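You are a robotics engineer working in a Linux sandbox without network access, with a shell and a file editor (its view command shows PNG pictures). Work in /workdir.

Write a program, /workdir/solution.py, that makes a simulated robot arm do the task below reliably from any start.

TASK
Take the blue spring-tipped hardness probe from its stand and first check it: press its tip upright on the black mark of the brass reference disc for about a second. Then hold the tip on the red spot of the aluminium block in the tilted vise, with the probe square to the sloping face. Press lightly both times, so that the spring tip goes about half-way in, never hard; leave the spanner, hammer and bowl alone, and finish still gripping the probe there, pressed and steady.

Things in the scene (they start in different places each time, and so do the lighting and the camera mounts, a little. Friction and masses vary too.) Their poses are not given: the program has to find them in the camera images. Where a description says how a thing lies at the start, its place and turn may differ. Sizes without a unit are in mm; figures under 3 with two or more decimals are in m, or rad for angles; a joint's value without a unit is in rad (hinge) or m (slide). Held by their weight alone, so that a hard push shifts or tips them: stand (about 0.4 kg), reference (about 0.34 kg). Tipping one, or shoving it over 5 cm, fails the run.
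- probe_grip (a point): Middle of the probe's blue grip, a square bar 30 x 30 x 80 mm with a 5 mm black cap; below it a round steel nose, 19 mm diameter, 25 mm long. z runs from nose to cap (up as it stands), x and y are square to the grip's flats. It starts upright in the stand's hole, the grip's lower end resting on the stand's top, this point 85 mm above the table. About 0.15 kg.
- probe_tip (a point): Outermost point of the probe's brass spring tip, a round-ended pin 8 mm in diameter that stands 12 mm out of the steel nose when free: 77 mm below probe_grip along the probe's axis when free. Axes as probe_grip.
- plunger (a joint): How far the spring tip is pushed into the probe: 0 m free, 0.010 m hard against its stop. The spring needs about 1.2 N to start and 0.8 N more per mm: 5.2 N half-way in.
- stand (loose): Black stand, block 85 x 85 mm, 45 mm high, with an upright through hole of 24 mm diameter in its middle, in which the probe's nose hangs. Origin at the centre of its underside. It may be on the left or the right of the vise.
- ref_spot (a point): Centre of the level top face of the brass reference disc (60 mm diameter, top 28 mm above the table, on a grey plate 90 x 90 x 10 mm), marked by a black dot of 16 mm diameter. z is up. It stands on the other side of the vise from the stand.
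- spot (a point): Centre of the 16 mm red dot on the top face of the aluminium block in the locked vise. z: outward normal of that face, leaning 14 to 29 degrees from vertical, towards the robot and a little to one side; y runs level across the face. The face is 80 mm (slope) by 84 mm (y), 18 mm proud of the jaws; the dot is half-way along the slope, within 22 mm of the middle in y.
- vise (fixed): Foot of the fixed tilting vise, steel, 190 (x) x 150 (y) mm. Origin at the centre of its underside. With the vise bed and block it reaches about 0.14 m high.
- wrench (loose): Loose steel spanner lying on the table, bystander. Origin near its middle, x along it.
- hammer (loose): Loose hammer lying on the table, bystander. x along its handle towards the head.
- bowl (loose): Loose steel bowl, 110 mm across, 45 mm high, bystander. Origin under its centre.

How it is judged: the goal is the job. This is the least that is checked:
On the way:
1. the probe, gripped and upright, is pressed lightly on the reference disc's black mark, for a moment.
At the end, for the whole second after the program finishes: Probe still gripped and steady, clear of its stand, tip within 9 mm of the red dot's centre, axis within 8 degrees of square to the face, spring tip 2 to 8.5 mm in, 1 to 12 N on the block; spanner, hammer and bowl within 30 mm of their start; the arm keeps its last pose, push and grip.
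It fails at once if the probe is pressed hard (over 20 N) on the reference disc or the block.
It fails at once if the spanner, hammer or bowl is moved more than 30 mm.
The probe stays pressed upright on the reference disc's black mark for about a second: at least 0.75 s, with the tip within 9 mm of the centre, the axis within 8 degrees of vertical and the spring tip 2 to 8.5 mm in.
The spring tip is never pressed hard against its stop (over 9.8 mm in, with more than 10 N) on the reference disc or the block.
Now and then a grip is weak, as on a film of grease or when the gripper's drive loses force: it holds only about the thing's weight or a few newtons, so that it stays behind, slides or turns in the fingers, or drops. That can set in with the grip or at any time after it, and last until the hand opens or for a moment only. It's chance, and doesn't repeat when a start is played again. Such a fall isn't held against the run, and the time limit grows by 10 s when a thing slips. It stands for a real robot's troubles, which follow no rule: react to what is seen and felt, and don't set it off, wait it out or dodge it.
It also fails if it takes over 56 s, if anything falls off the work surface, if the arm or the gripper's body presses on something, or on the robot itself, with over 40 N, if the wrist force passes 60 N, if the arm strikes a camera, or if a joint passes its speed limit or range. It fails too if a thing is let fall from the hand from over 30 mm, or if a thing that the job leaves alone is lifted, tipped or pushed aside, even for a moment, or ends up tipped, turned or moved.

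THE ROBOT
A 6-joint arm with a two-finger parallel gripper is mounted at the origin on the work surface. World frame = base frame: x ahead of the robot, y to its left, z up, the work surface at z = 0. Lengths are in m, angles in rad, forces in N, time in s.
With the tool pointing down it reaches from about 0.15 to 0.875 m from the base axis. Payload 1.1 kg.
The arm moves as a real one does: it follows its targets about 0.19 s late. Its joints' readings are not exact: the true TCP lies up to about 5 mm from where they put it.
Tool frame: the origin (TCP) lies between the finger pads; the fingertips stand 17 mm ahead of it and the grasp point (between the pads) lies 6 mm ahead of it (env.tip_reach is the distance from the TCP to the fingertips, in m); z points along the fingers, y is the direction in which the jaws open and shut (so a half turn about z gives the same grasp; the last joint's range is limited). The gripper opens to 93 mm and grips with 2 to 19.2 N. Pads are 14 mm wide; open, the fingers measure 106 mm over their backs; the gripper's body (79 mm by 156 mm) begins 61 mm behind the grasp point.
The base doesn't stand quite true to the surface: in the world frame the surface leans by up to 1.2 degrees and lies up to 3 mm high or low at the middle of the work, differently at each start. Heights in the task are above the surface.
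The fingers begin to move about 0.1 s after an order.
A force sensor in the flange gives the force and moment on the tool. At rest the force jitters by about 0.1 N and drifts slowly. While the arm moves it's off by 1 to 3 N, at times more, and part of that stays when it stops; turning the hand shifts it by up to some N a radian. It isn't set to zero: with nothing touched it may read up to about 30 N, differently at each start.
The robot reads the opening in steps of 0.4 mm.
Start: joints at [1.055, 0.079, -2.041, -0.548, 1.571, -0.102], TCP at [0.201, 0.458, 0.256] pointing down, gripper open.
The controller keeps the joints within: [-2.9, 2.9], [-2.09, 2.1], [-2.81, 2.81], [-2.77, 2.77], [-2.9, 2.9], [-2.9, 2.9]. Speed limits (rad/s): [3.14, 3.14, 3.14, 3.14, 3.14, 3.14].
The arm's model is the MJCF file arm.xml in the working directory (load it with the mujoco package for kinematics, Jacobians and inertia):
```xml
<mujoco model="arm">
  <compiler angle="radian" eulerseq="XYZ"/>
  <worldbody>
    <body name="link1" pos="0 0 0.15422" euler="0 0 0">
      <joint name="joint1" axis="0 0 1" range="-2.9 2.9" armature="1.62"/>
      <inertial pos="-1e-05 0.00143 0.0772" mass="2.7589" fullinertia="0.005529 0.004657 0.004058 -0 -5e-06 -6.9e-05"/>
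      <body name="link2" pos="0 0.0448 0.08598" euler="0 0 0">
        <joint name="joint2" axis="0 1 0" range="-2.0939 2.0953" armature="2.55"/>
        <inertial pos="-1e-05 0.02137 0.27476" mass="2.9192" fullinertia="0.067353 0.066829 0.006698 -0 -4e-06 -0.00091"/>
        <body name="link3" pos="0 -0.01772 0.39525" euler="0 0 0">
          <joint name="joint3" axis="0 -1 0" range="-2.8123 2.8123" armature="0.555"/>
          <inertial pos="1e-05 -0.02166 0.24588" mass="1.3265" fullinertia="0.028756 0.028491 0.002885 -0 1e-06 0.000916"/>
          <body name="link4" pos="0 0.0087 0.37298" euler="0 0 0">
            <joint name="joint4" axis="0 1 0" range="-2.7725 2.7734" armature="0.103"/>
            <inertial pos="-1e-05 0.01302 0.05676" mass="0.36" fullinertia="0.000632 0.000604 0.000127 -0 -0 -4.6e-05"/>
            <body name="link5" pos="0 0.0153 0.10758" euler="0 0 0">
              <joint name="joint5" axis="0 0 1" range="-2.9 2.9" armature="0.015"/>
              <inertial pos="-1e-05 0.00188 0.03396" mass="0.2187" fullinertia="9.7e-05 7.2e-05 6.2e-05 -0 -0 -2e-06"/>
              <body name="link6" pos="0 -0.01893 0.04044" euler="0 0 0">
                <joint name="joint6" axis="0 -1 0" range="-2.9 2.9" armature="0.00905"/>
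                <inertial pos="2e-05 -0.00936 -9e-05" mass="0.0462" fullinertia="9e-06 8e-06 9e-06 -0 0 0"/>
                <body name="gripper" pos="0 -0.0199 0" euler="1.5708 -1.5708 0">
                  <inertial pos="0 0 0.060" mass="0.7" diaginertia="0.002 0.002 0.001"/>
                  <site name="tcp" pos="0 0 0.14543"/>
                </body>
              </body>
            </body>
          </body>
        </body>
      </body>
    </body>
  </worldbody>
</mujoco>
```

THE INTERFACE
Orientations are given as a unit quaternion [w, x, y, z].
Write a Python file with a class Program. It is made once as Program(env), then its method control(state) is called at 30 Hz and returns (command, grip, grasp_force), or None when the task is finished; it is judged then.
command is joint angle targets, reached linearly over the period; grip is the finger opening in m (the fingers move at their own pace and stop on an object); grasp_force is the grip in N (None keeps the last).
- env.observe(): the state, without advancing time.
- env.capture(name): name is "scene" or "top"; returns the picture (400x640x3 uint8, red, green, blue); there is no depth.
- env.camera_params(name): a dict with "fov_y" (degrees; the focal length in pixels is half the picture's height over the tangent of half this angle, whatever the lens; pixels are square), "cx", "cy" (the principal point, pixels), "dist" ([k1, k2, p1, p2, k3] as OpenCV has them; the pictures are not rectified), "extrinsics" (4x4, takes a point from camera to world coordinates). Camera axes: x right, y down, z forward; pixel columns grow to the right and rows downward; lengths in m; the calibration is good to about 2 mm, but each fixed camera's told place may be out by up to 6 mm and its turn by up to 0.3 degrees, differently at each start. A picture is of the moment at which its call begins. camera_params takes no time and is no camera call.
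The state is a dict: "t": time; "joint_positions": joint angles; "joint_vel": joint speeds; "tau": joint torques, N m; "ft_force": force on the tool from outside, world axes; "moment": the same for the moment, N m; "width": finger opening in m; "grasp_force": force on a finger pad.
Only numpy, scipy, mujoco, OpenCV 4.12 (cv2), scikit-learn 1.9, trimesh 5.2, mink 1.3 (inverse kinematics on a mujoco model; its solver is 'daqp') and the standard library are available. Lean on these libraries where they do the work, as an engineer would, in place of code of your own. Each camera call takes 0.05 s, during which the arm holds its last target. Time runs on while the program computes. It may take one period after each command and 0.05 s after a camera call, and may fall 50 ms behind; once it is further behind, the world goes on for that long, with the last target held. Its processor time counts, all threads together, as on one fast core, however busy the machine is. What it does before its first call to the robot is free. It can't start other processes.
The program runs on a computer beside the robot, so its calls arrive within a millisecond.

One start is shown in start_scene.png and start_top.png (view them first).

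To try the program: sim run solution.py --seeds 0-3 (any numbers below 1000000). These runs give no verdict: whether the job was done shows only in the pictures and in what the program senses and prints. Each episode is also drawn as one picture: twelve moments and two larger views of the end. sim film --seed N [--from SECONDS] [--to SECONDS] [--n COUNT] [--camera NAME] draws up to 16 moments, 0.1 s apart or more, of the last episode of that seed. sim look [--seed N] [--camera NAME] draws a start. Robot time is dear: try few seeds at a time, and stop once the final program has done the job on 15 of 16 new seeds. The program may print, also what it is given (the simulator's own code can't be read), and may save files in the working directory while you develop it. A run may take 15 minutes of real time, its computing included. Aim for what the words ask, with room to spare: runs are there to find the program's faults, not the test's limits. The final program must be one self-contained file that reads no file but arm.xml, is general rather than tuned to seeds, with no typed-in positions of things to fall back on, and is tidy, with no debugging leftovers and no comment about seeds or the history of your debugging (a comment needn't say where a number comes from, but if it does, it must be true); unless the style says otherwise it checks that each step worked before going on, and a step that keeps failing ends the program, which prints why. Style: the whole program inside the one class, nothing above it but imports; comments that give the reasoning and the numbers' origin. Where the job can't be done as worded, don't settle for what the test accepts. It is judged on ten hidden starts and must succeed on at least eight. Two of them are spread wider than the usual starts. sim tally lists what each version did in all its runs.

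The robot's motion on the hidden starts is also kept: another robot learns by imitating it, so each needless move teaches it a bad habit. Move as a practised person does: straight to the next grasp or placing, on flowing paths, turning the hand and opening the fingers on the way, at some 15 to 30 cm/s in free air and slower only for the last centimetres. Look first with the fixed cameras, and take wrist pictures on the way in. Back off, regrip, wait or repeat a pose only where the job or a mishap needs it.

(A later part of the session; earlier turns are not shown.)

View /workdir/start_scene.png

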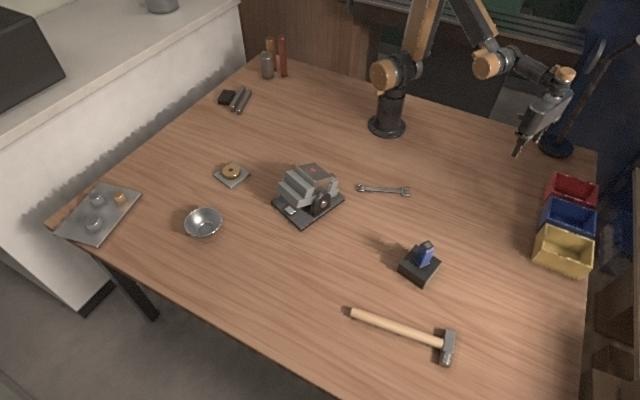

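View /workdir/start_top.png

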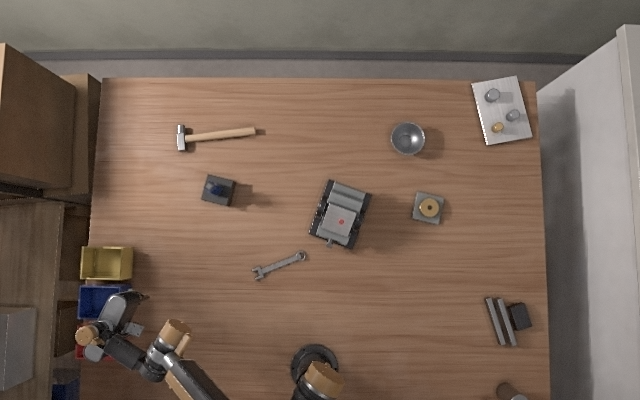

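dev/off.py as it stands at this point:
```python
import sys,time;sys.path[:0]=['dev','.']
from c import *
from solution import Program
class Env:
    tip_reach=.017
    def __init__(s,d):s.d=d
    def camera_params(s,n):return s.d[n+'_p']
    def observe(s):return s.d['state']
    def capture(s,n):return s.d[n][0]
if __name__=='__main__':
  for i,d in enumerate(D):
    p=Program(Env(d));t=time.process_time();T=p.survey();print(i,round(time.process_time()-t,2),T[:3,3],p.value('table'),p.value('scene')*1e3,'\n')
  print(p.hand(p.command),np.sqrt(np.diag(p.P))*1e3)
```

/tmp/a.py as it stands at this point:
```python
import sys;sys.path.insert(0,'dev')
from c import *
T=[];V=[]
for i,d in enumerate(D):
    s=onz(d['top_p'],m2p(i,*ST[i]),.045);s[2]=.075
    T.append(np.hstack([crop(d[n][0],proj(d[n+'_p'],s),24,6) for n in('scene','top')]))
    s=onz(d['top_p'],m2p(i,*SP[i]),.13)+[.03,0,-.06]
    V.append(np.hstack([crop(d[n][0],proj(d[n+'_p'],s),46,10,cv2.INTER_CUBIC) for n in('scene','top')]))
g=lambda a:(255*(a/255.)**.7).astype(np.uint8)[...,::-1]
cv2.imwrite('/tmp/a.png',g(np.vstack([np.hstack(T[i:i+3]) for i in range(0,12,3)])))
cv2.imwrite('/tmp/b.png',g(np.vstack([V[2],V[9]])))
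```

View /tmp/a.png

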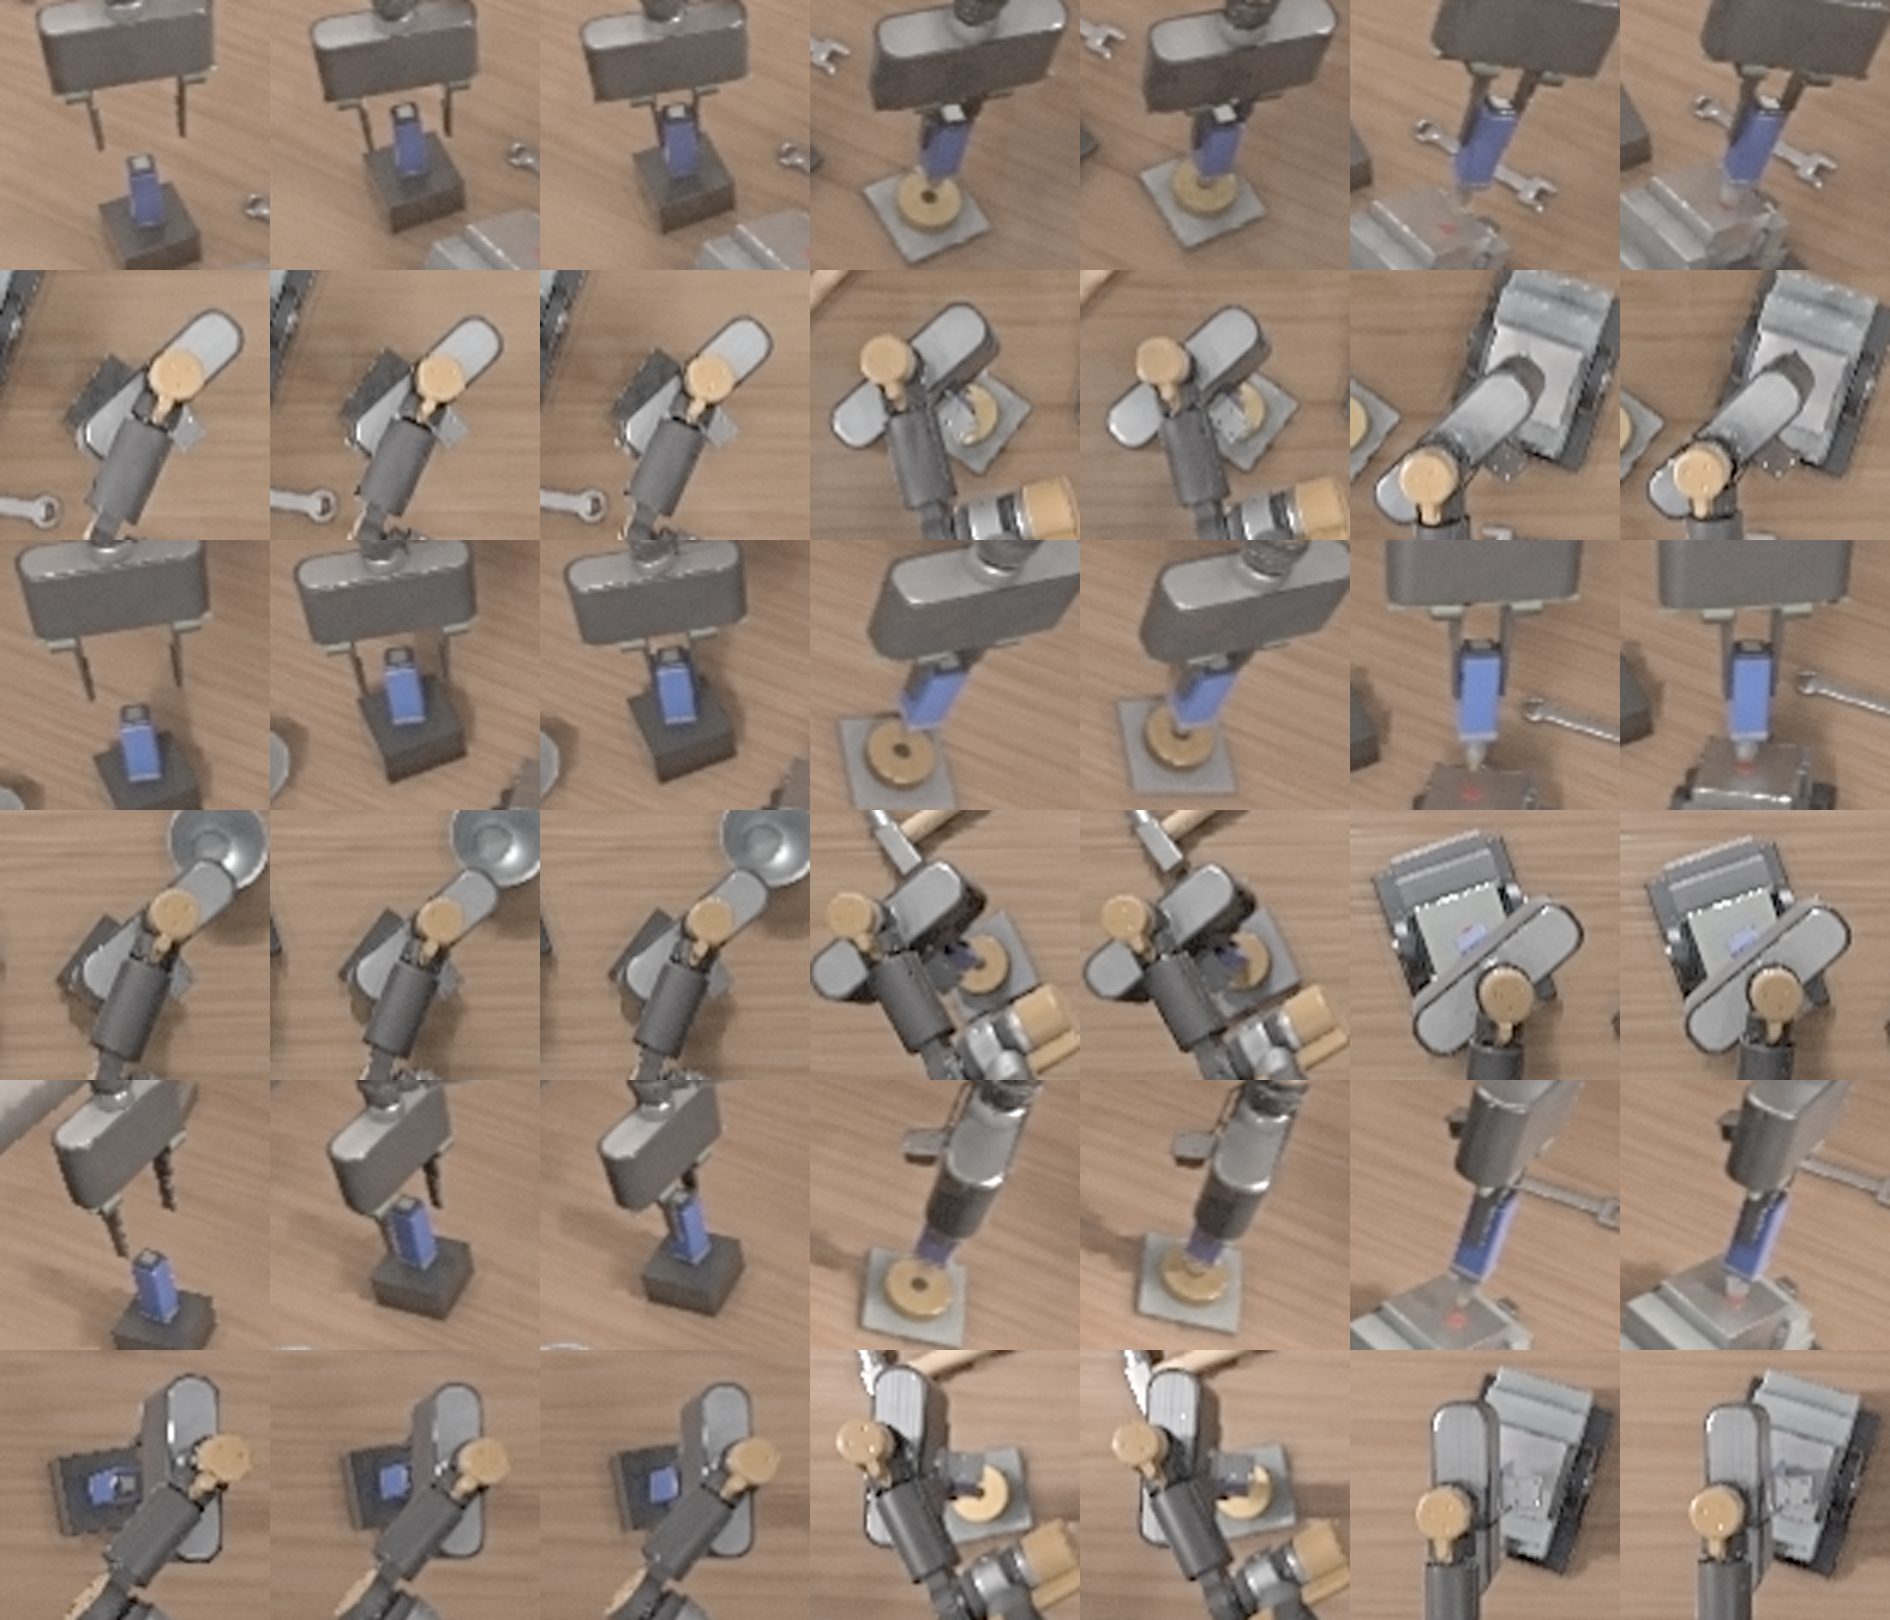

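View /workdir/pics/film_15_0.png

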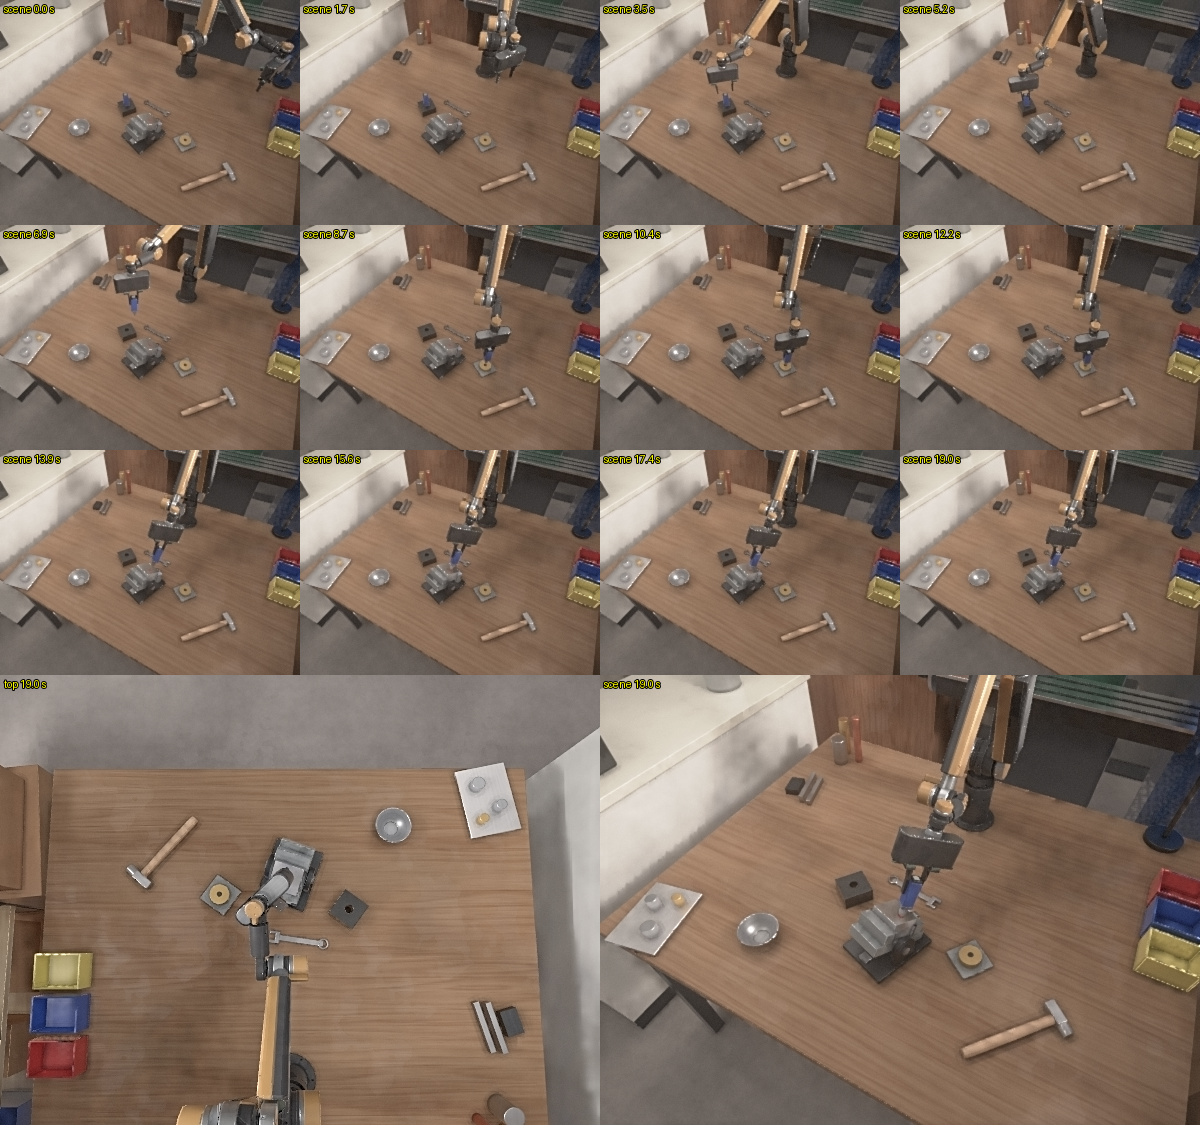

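```bash
cd /workdir; cat > /tmp/a.py <<'E'
import sys;sys.path[:0]=['dev','.']
from off import *
T=[]
def add(p,n,q,im):
    H=p.hand(q);c=p.project(n,p.apply(H,[0,0,-.22]));o=crop(cv2.copyMakeBorder(im,60,60,60,60,0),c+60,18,6,cv2.INTER_CUBIC).copy()
    a=np.linspace(0,6.28,24)
    for u in p.project(n,p.apply(H,np.c_[.02*np.cos(a),.02*np.sin(a),a*0-.22])):cv2.circle(o,tuple(np.round((u-np.round(c)+18.5)*6-.5).astype(int)),1,(0,255,255),-1)
    T.append(o)
for n in('top','scene'):
  for d in D[:8]: add(Program(Env(d)),n,d['state']['joint_positions'],d[n][0])
for f in '9135576 1111876 7145778'.split():
    r=pickle.load(open(f'data/r_{f}.pkl','rb'));d={n+'_p':r['lens'][n] for n in r['lens']};d['state']=r['log'][0][0];p=Program(Env(d))
    for tag,n,st,im,x,g in r['pics']:
        if tag in('above','around','disc1','spot1'):add(p,n,st['joint_positions'],im)
cv2.imwrite('/tmp/a.png',np.vstack([np.hstack(T[i:i+8]) for i in range(0,40,8)])[...,::-1])
E
python /tmp/a.py
```

View /tmp/a.png

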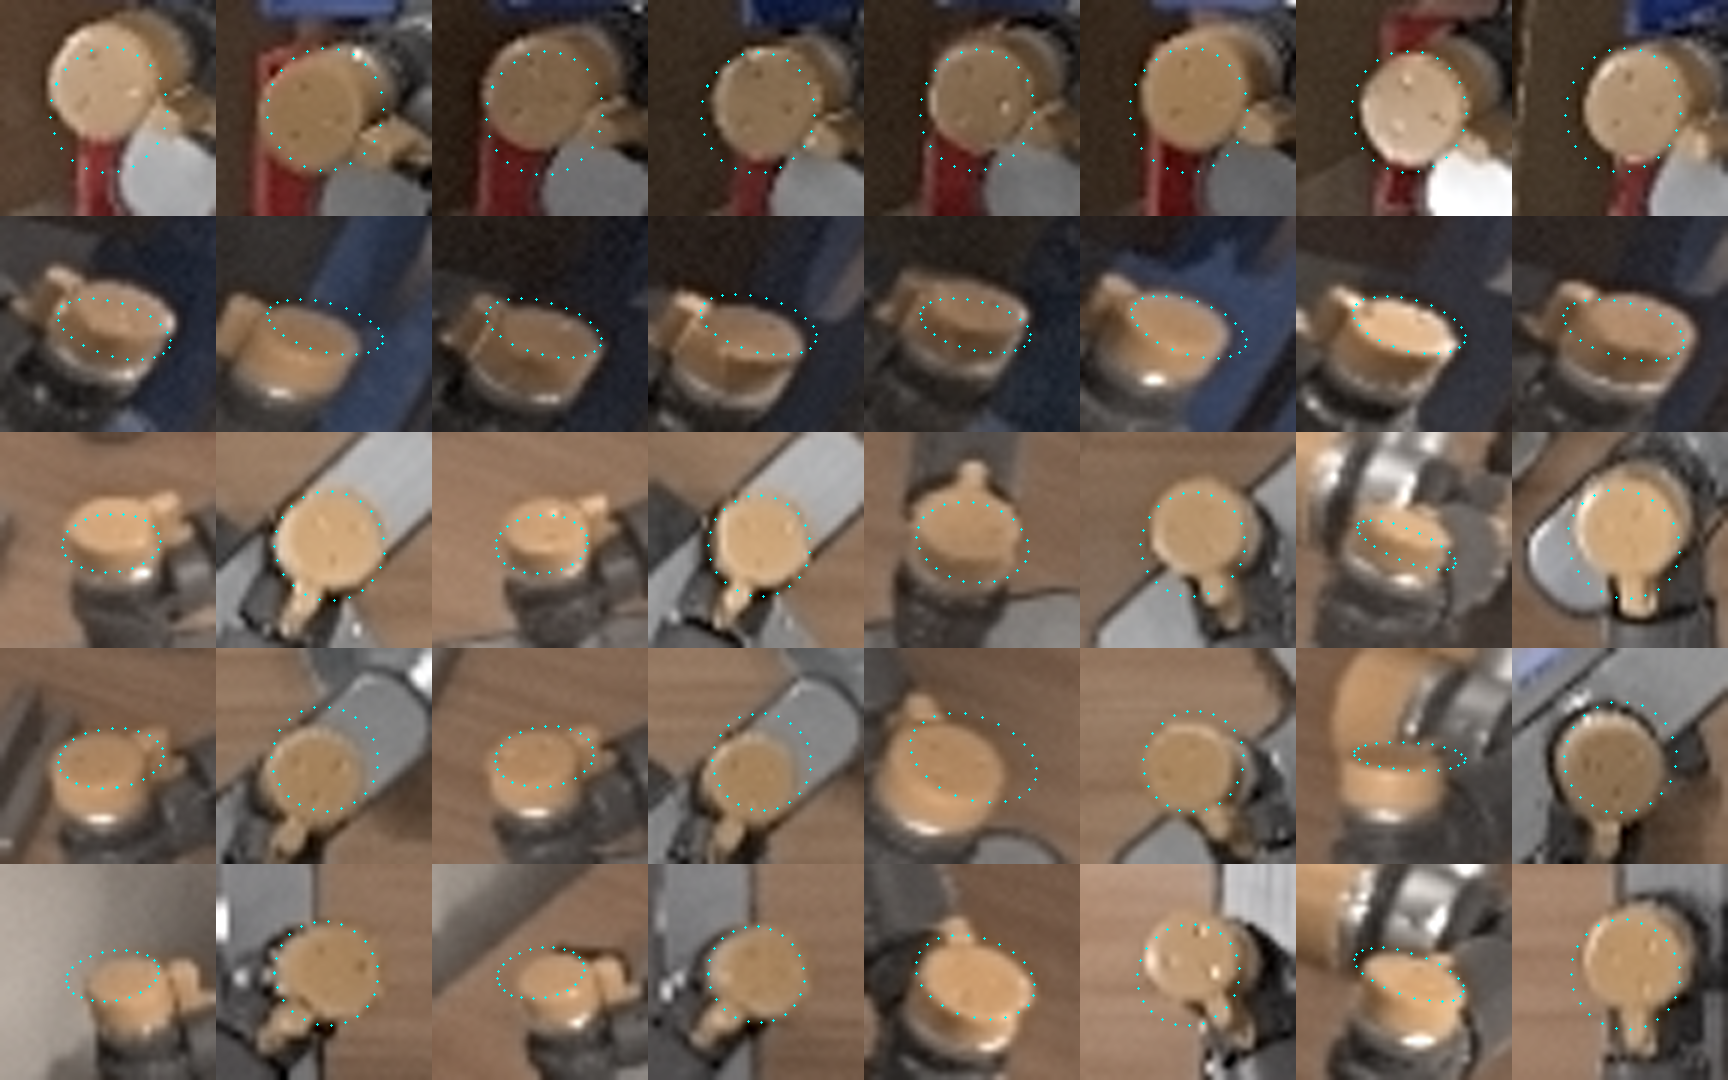

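```bash
cd /workdir; cat > dev/cover.py <<'E'
import sys;sys.path[:0]=['dev','.']
from off import *
def find(p,n,lab,q,R=.0175,z0=.22,h=.018):
    H=p.hand(q);a=np.arange(48)*np.pi/24;out=np.c_[np.cos(a),np.sin(a)]
    rims=p.project(n,p.apply(H,np.vstack([np.c_[R*out,a*0-z] for z in(z0,z0-h)])))
    o=rims[np.argmax(out@rims.T,1)];Y=np.ascontiguousarray(lab[...,2]);best=np.zeros(2)
    for step in(1,.15):
        S=best+step*np.mgrid[-8:9,-8:9].reshape(2,-1).T
        i,e=(cv2.remap(Y,(S[:,None]+o+k*out).astype(np.float32),None,cv2.INTER_LINEAR) for k in(-1,1))
        r=np.maximum(i-e,0);sc=(r/(r+10)).mean(1);best=S[sc.argmax()]
    return best,sc.max()
L=lambda im:cv2.cvtColor(im.astype(np.float32)/255,cv2.COLOR_RGB2Lab)
O=[]
for d in D:
    p=Program(Env(d))
    for n in('top','scene'):O.append(('start',p,n,L(d[n][0]),d['state']['joint_positions']))
for f in '9135576 1111876 7145778'.split():
    r=pickle.load(open(f'data/r_{f}.pkl','rb'));d={n+'_p':r['lens'][n] for n in r['lens']};d['state']=r['log'][0][0];p=Program(Env(d))
    for tag,n,st,im,x,g in r['pics']:O.append((tag,p,n,L(im),st['joint_positions']))
for R in(.0165,.017,.0175,.018,.0185):print(R,[round(float(np.mean([find(*o[1:],R=R,h=h)[1] for o in O])),3) for h in(.012,.014,.016,.018,.02,.022)])
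for n in('top','scene'):
  for o in O:
    if o[2]==n:b,s=find(*o[1:],h=.016);print(n,o[0],b,round(s,2))
  print('mean',np.mean([find(*o[1:],h=.016)[0] for o in O[:24] if o[2]==n],0))
E
python dev/cover.py
```

```text
0.0165 [0.363, 0.364, 0.362, 0.36, 0.355, 0.349]
0.017 [0.363, 0.363, 0.361, 0.358, 0.353, 0.346]
0.0175 [0.362, 0.361, 0.359, 0.356, 0.35, 0.341]
0.018 [0.361, 0.359, 0.357, 0.353, 0.346, 0.336]
0.0185 [0.358, 0.357, 0.354, 0.348, 0.34, 0.329]
top start [ 0.55 -4.7 ] 0.28
top start [-3.45 -0.7 ] 0.3
top start [-1.7 -5. ] 0.3
top start [ 0.75 -3.3 ] 0.31
top start [0.45 0.3 ] 0.25
top start [ 0.15 -5.  ] 0.35
top start [ 2.   -0.85] 0.25
top start [ 0.15 -1.45] 0.31
top start [3. 0.] 0.26
top start [-2.3 -6.7] 0.34
top start [ 1.15 -1.  ] 0.27
top start [-0.6   0.15] 0.32
top  [-1.  -7.3] 0.27
top above [ 1.   -0.85] 0.42
top around [ 0.7  -0.55] 0.41
top closed [ 0.85 -0.55] 0.41
top disc0 [ 1.85 -2.7 ] 0.33
top disc1 [ 1.7 -2.7] 0.33
top disc2 [ 1.45 -2.3 ] 0.33
top spot0 [ 0.7 -1.7] 0.45
top spot1 [ 0.85 -1.55] 0.46
top spot2 [ 0.85 -1.15] 0.46
top  [-3.45 -0.7 ] 0.3
top above [-1.15  3.7 ] 0.39
top around [-1.3   3.55] 0.38
top closed [-1.3   3.85] 0.39
top disc0 [-1.15  2.7 ] 0.33
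top disc1 [-1.45  2.55] 0.33
top disc2 [-1.3  2.7] 0.33
top spot0 [-2.   3.3] 0.37
top spot1 [-1.45  3.15] 0.38
top spot2 [-1.15  3.3 ] 0.39
top  [-1.85 -5.  ] 0.3
top above [2.15 0.  ] 0.34
top around [1.3  0.15] 0.34
top closed [ 1.3  -0.15] 0.34
top disc0 [ 2.   -3.55] 0.31
top disc1 [ 2.   -3.85] 0.31
top disc2 [ 1.85 -3.7 ] 0.32
top spot0 [ 2.   -1.45] 0.4
top spot1 [ 2.3  -1.45] 0.4
top spot2 [ 2.15 -1.15] 0.4
mean [ 0.0125 -2.3542]
scene start [ 2.3  -3.55] 0.41
scene start [-2.  1.] 0.44
scene start [1.6  0.85] 0.36
scene start [-0.85  1.15] 0.35
scene start [ 1.   -3.45] 0.35
scene start [-1.   -1.45] 0.49
scene start [ 0.   -0.15] 0.41
scene start [ 3.3 -2. ] 0.38
scene start [-1.55  2.  ] 0.34
scene start [ 1.45 -0.55] 0.46
scene start [3.15 1.15] 0.36
scene start [-2.15 -1.7 ] 0.39
scene  [ 2.3  -3.55] 0.41
scene above [ 0.55 -4.7 ] 0.32
scene around [ 2.6  -3.85] 0.32
scene closed [ 2.   -4.15] 0.31
scene disc0 [-0.3 -4.6] 0.32
scene disc1 [-0.3  -4.45] 0.33
scene disc2 [ 0.   -4.45] 0.31
scene spot0 [ 0.4  -4.45] 0.43
scene spot1 [ 0.7  -4.15] 0.42
scene spot2 [ 0.45 -4.7 ] 0.43
scene  [-2.  1.] 0.44
scene above [-1.7  -0.45] 0.36
scene around [-1.15 -0.3 ] 0.33
scene closed [-1.3  -0.45] 0.32
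scene disc0 [-4.45 -0.45] 0.37
scene disc1 [-4.4  -0.45] 0.38
scene disc2 [-4.   -0.55] 0.38
scene spot0 [-2.15 -0.15] 0.3
scene spot1 [-2.6  -0.15] 0.31
scene spot2 [-2.6  0. ] 0.32
scene  [1.6  0.85] 0.36
scene above [3.6  0.15] 0.41
scene around [4.15 0.  ] 0.33
scene closed [3.85 0.  ] 0.31
scene disc0 [ 0.   -0.85] 0.37
scene disc1 [-0.7  -0.45] 0.38
scene disc2 [-0.3  -0.55] 0.38
scene spot0 [ 2.15 -0.45] 0.43
scene spot1 [ 2.45 -0.15] 0.44
scene spot2 [ 2.   -0.45] 0.44
mean [ 0.4375 -0.5583]
```

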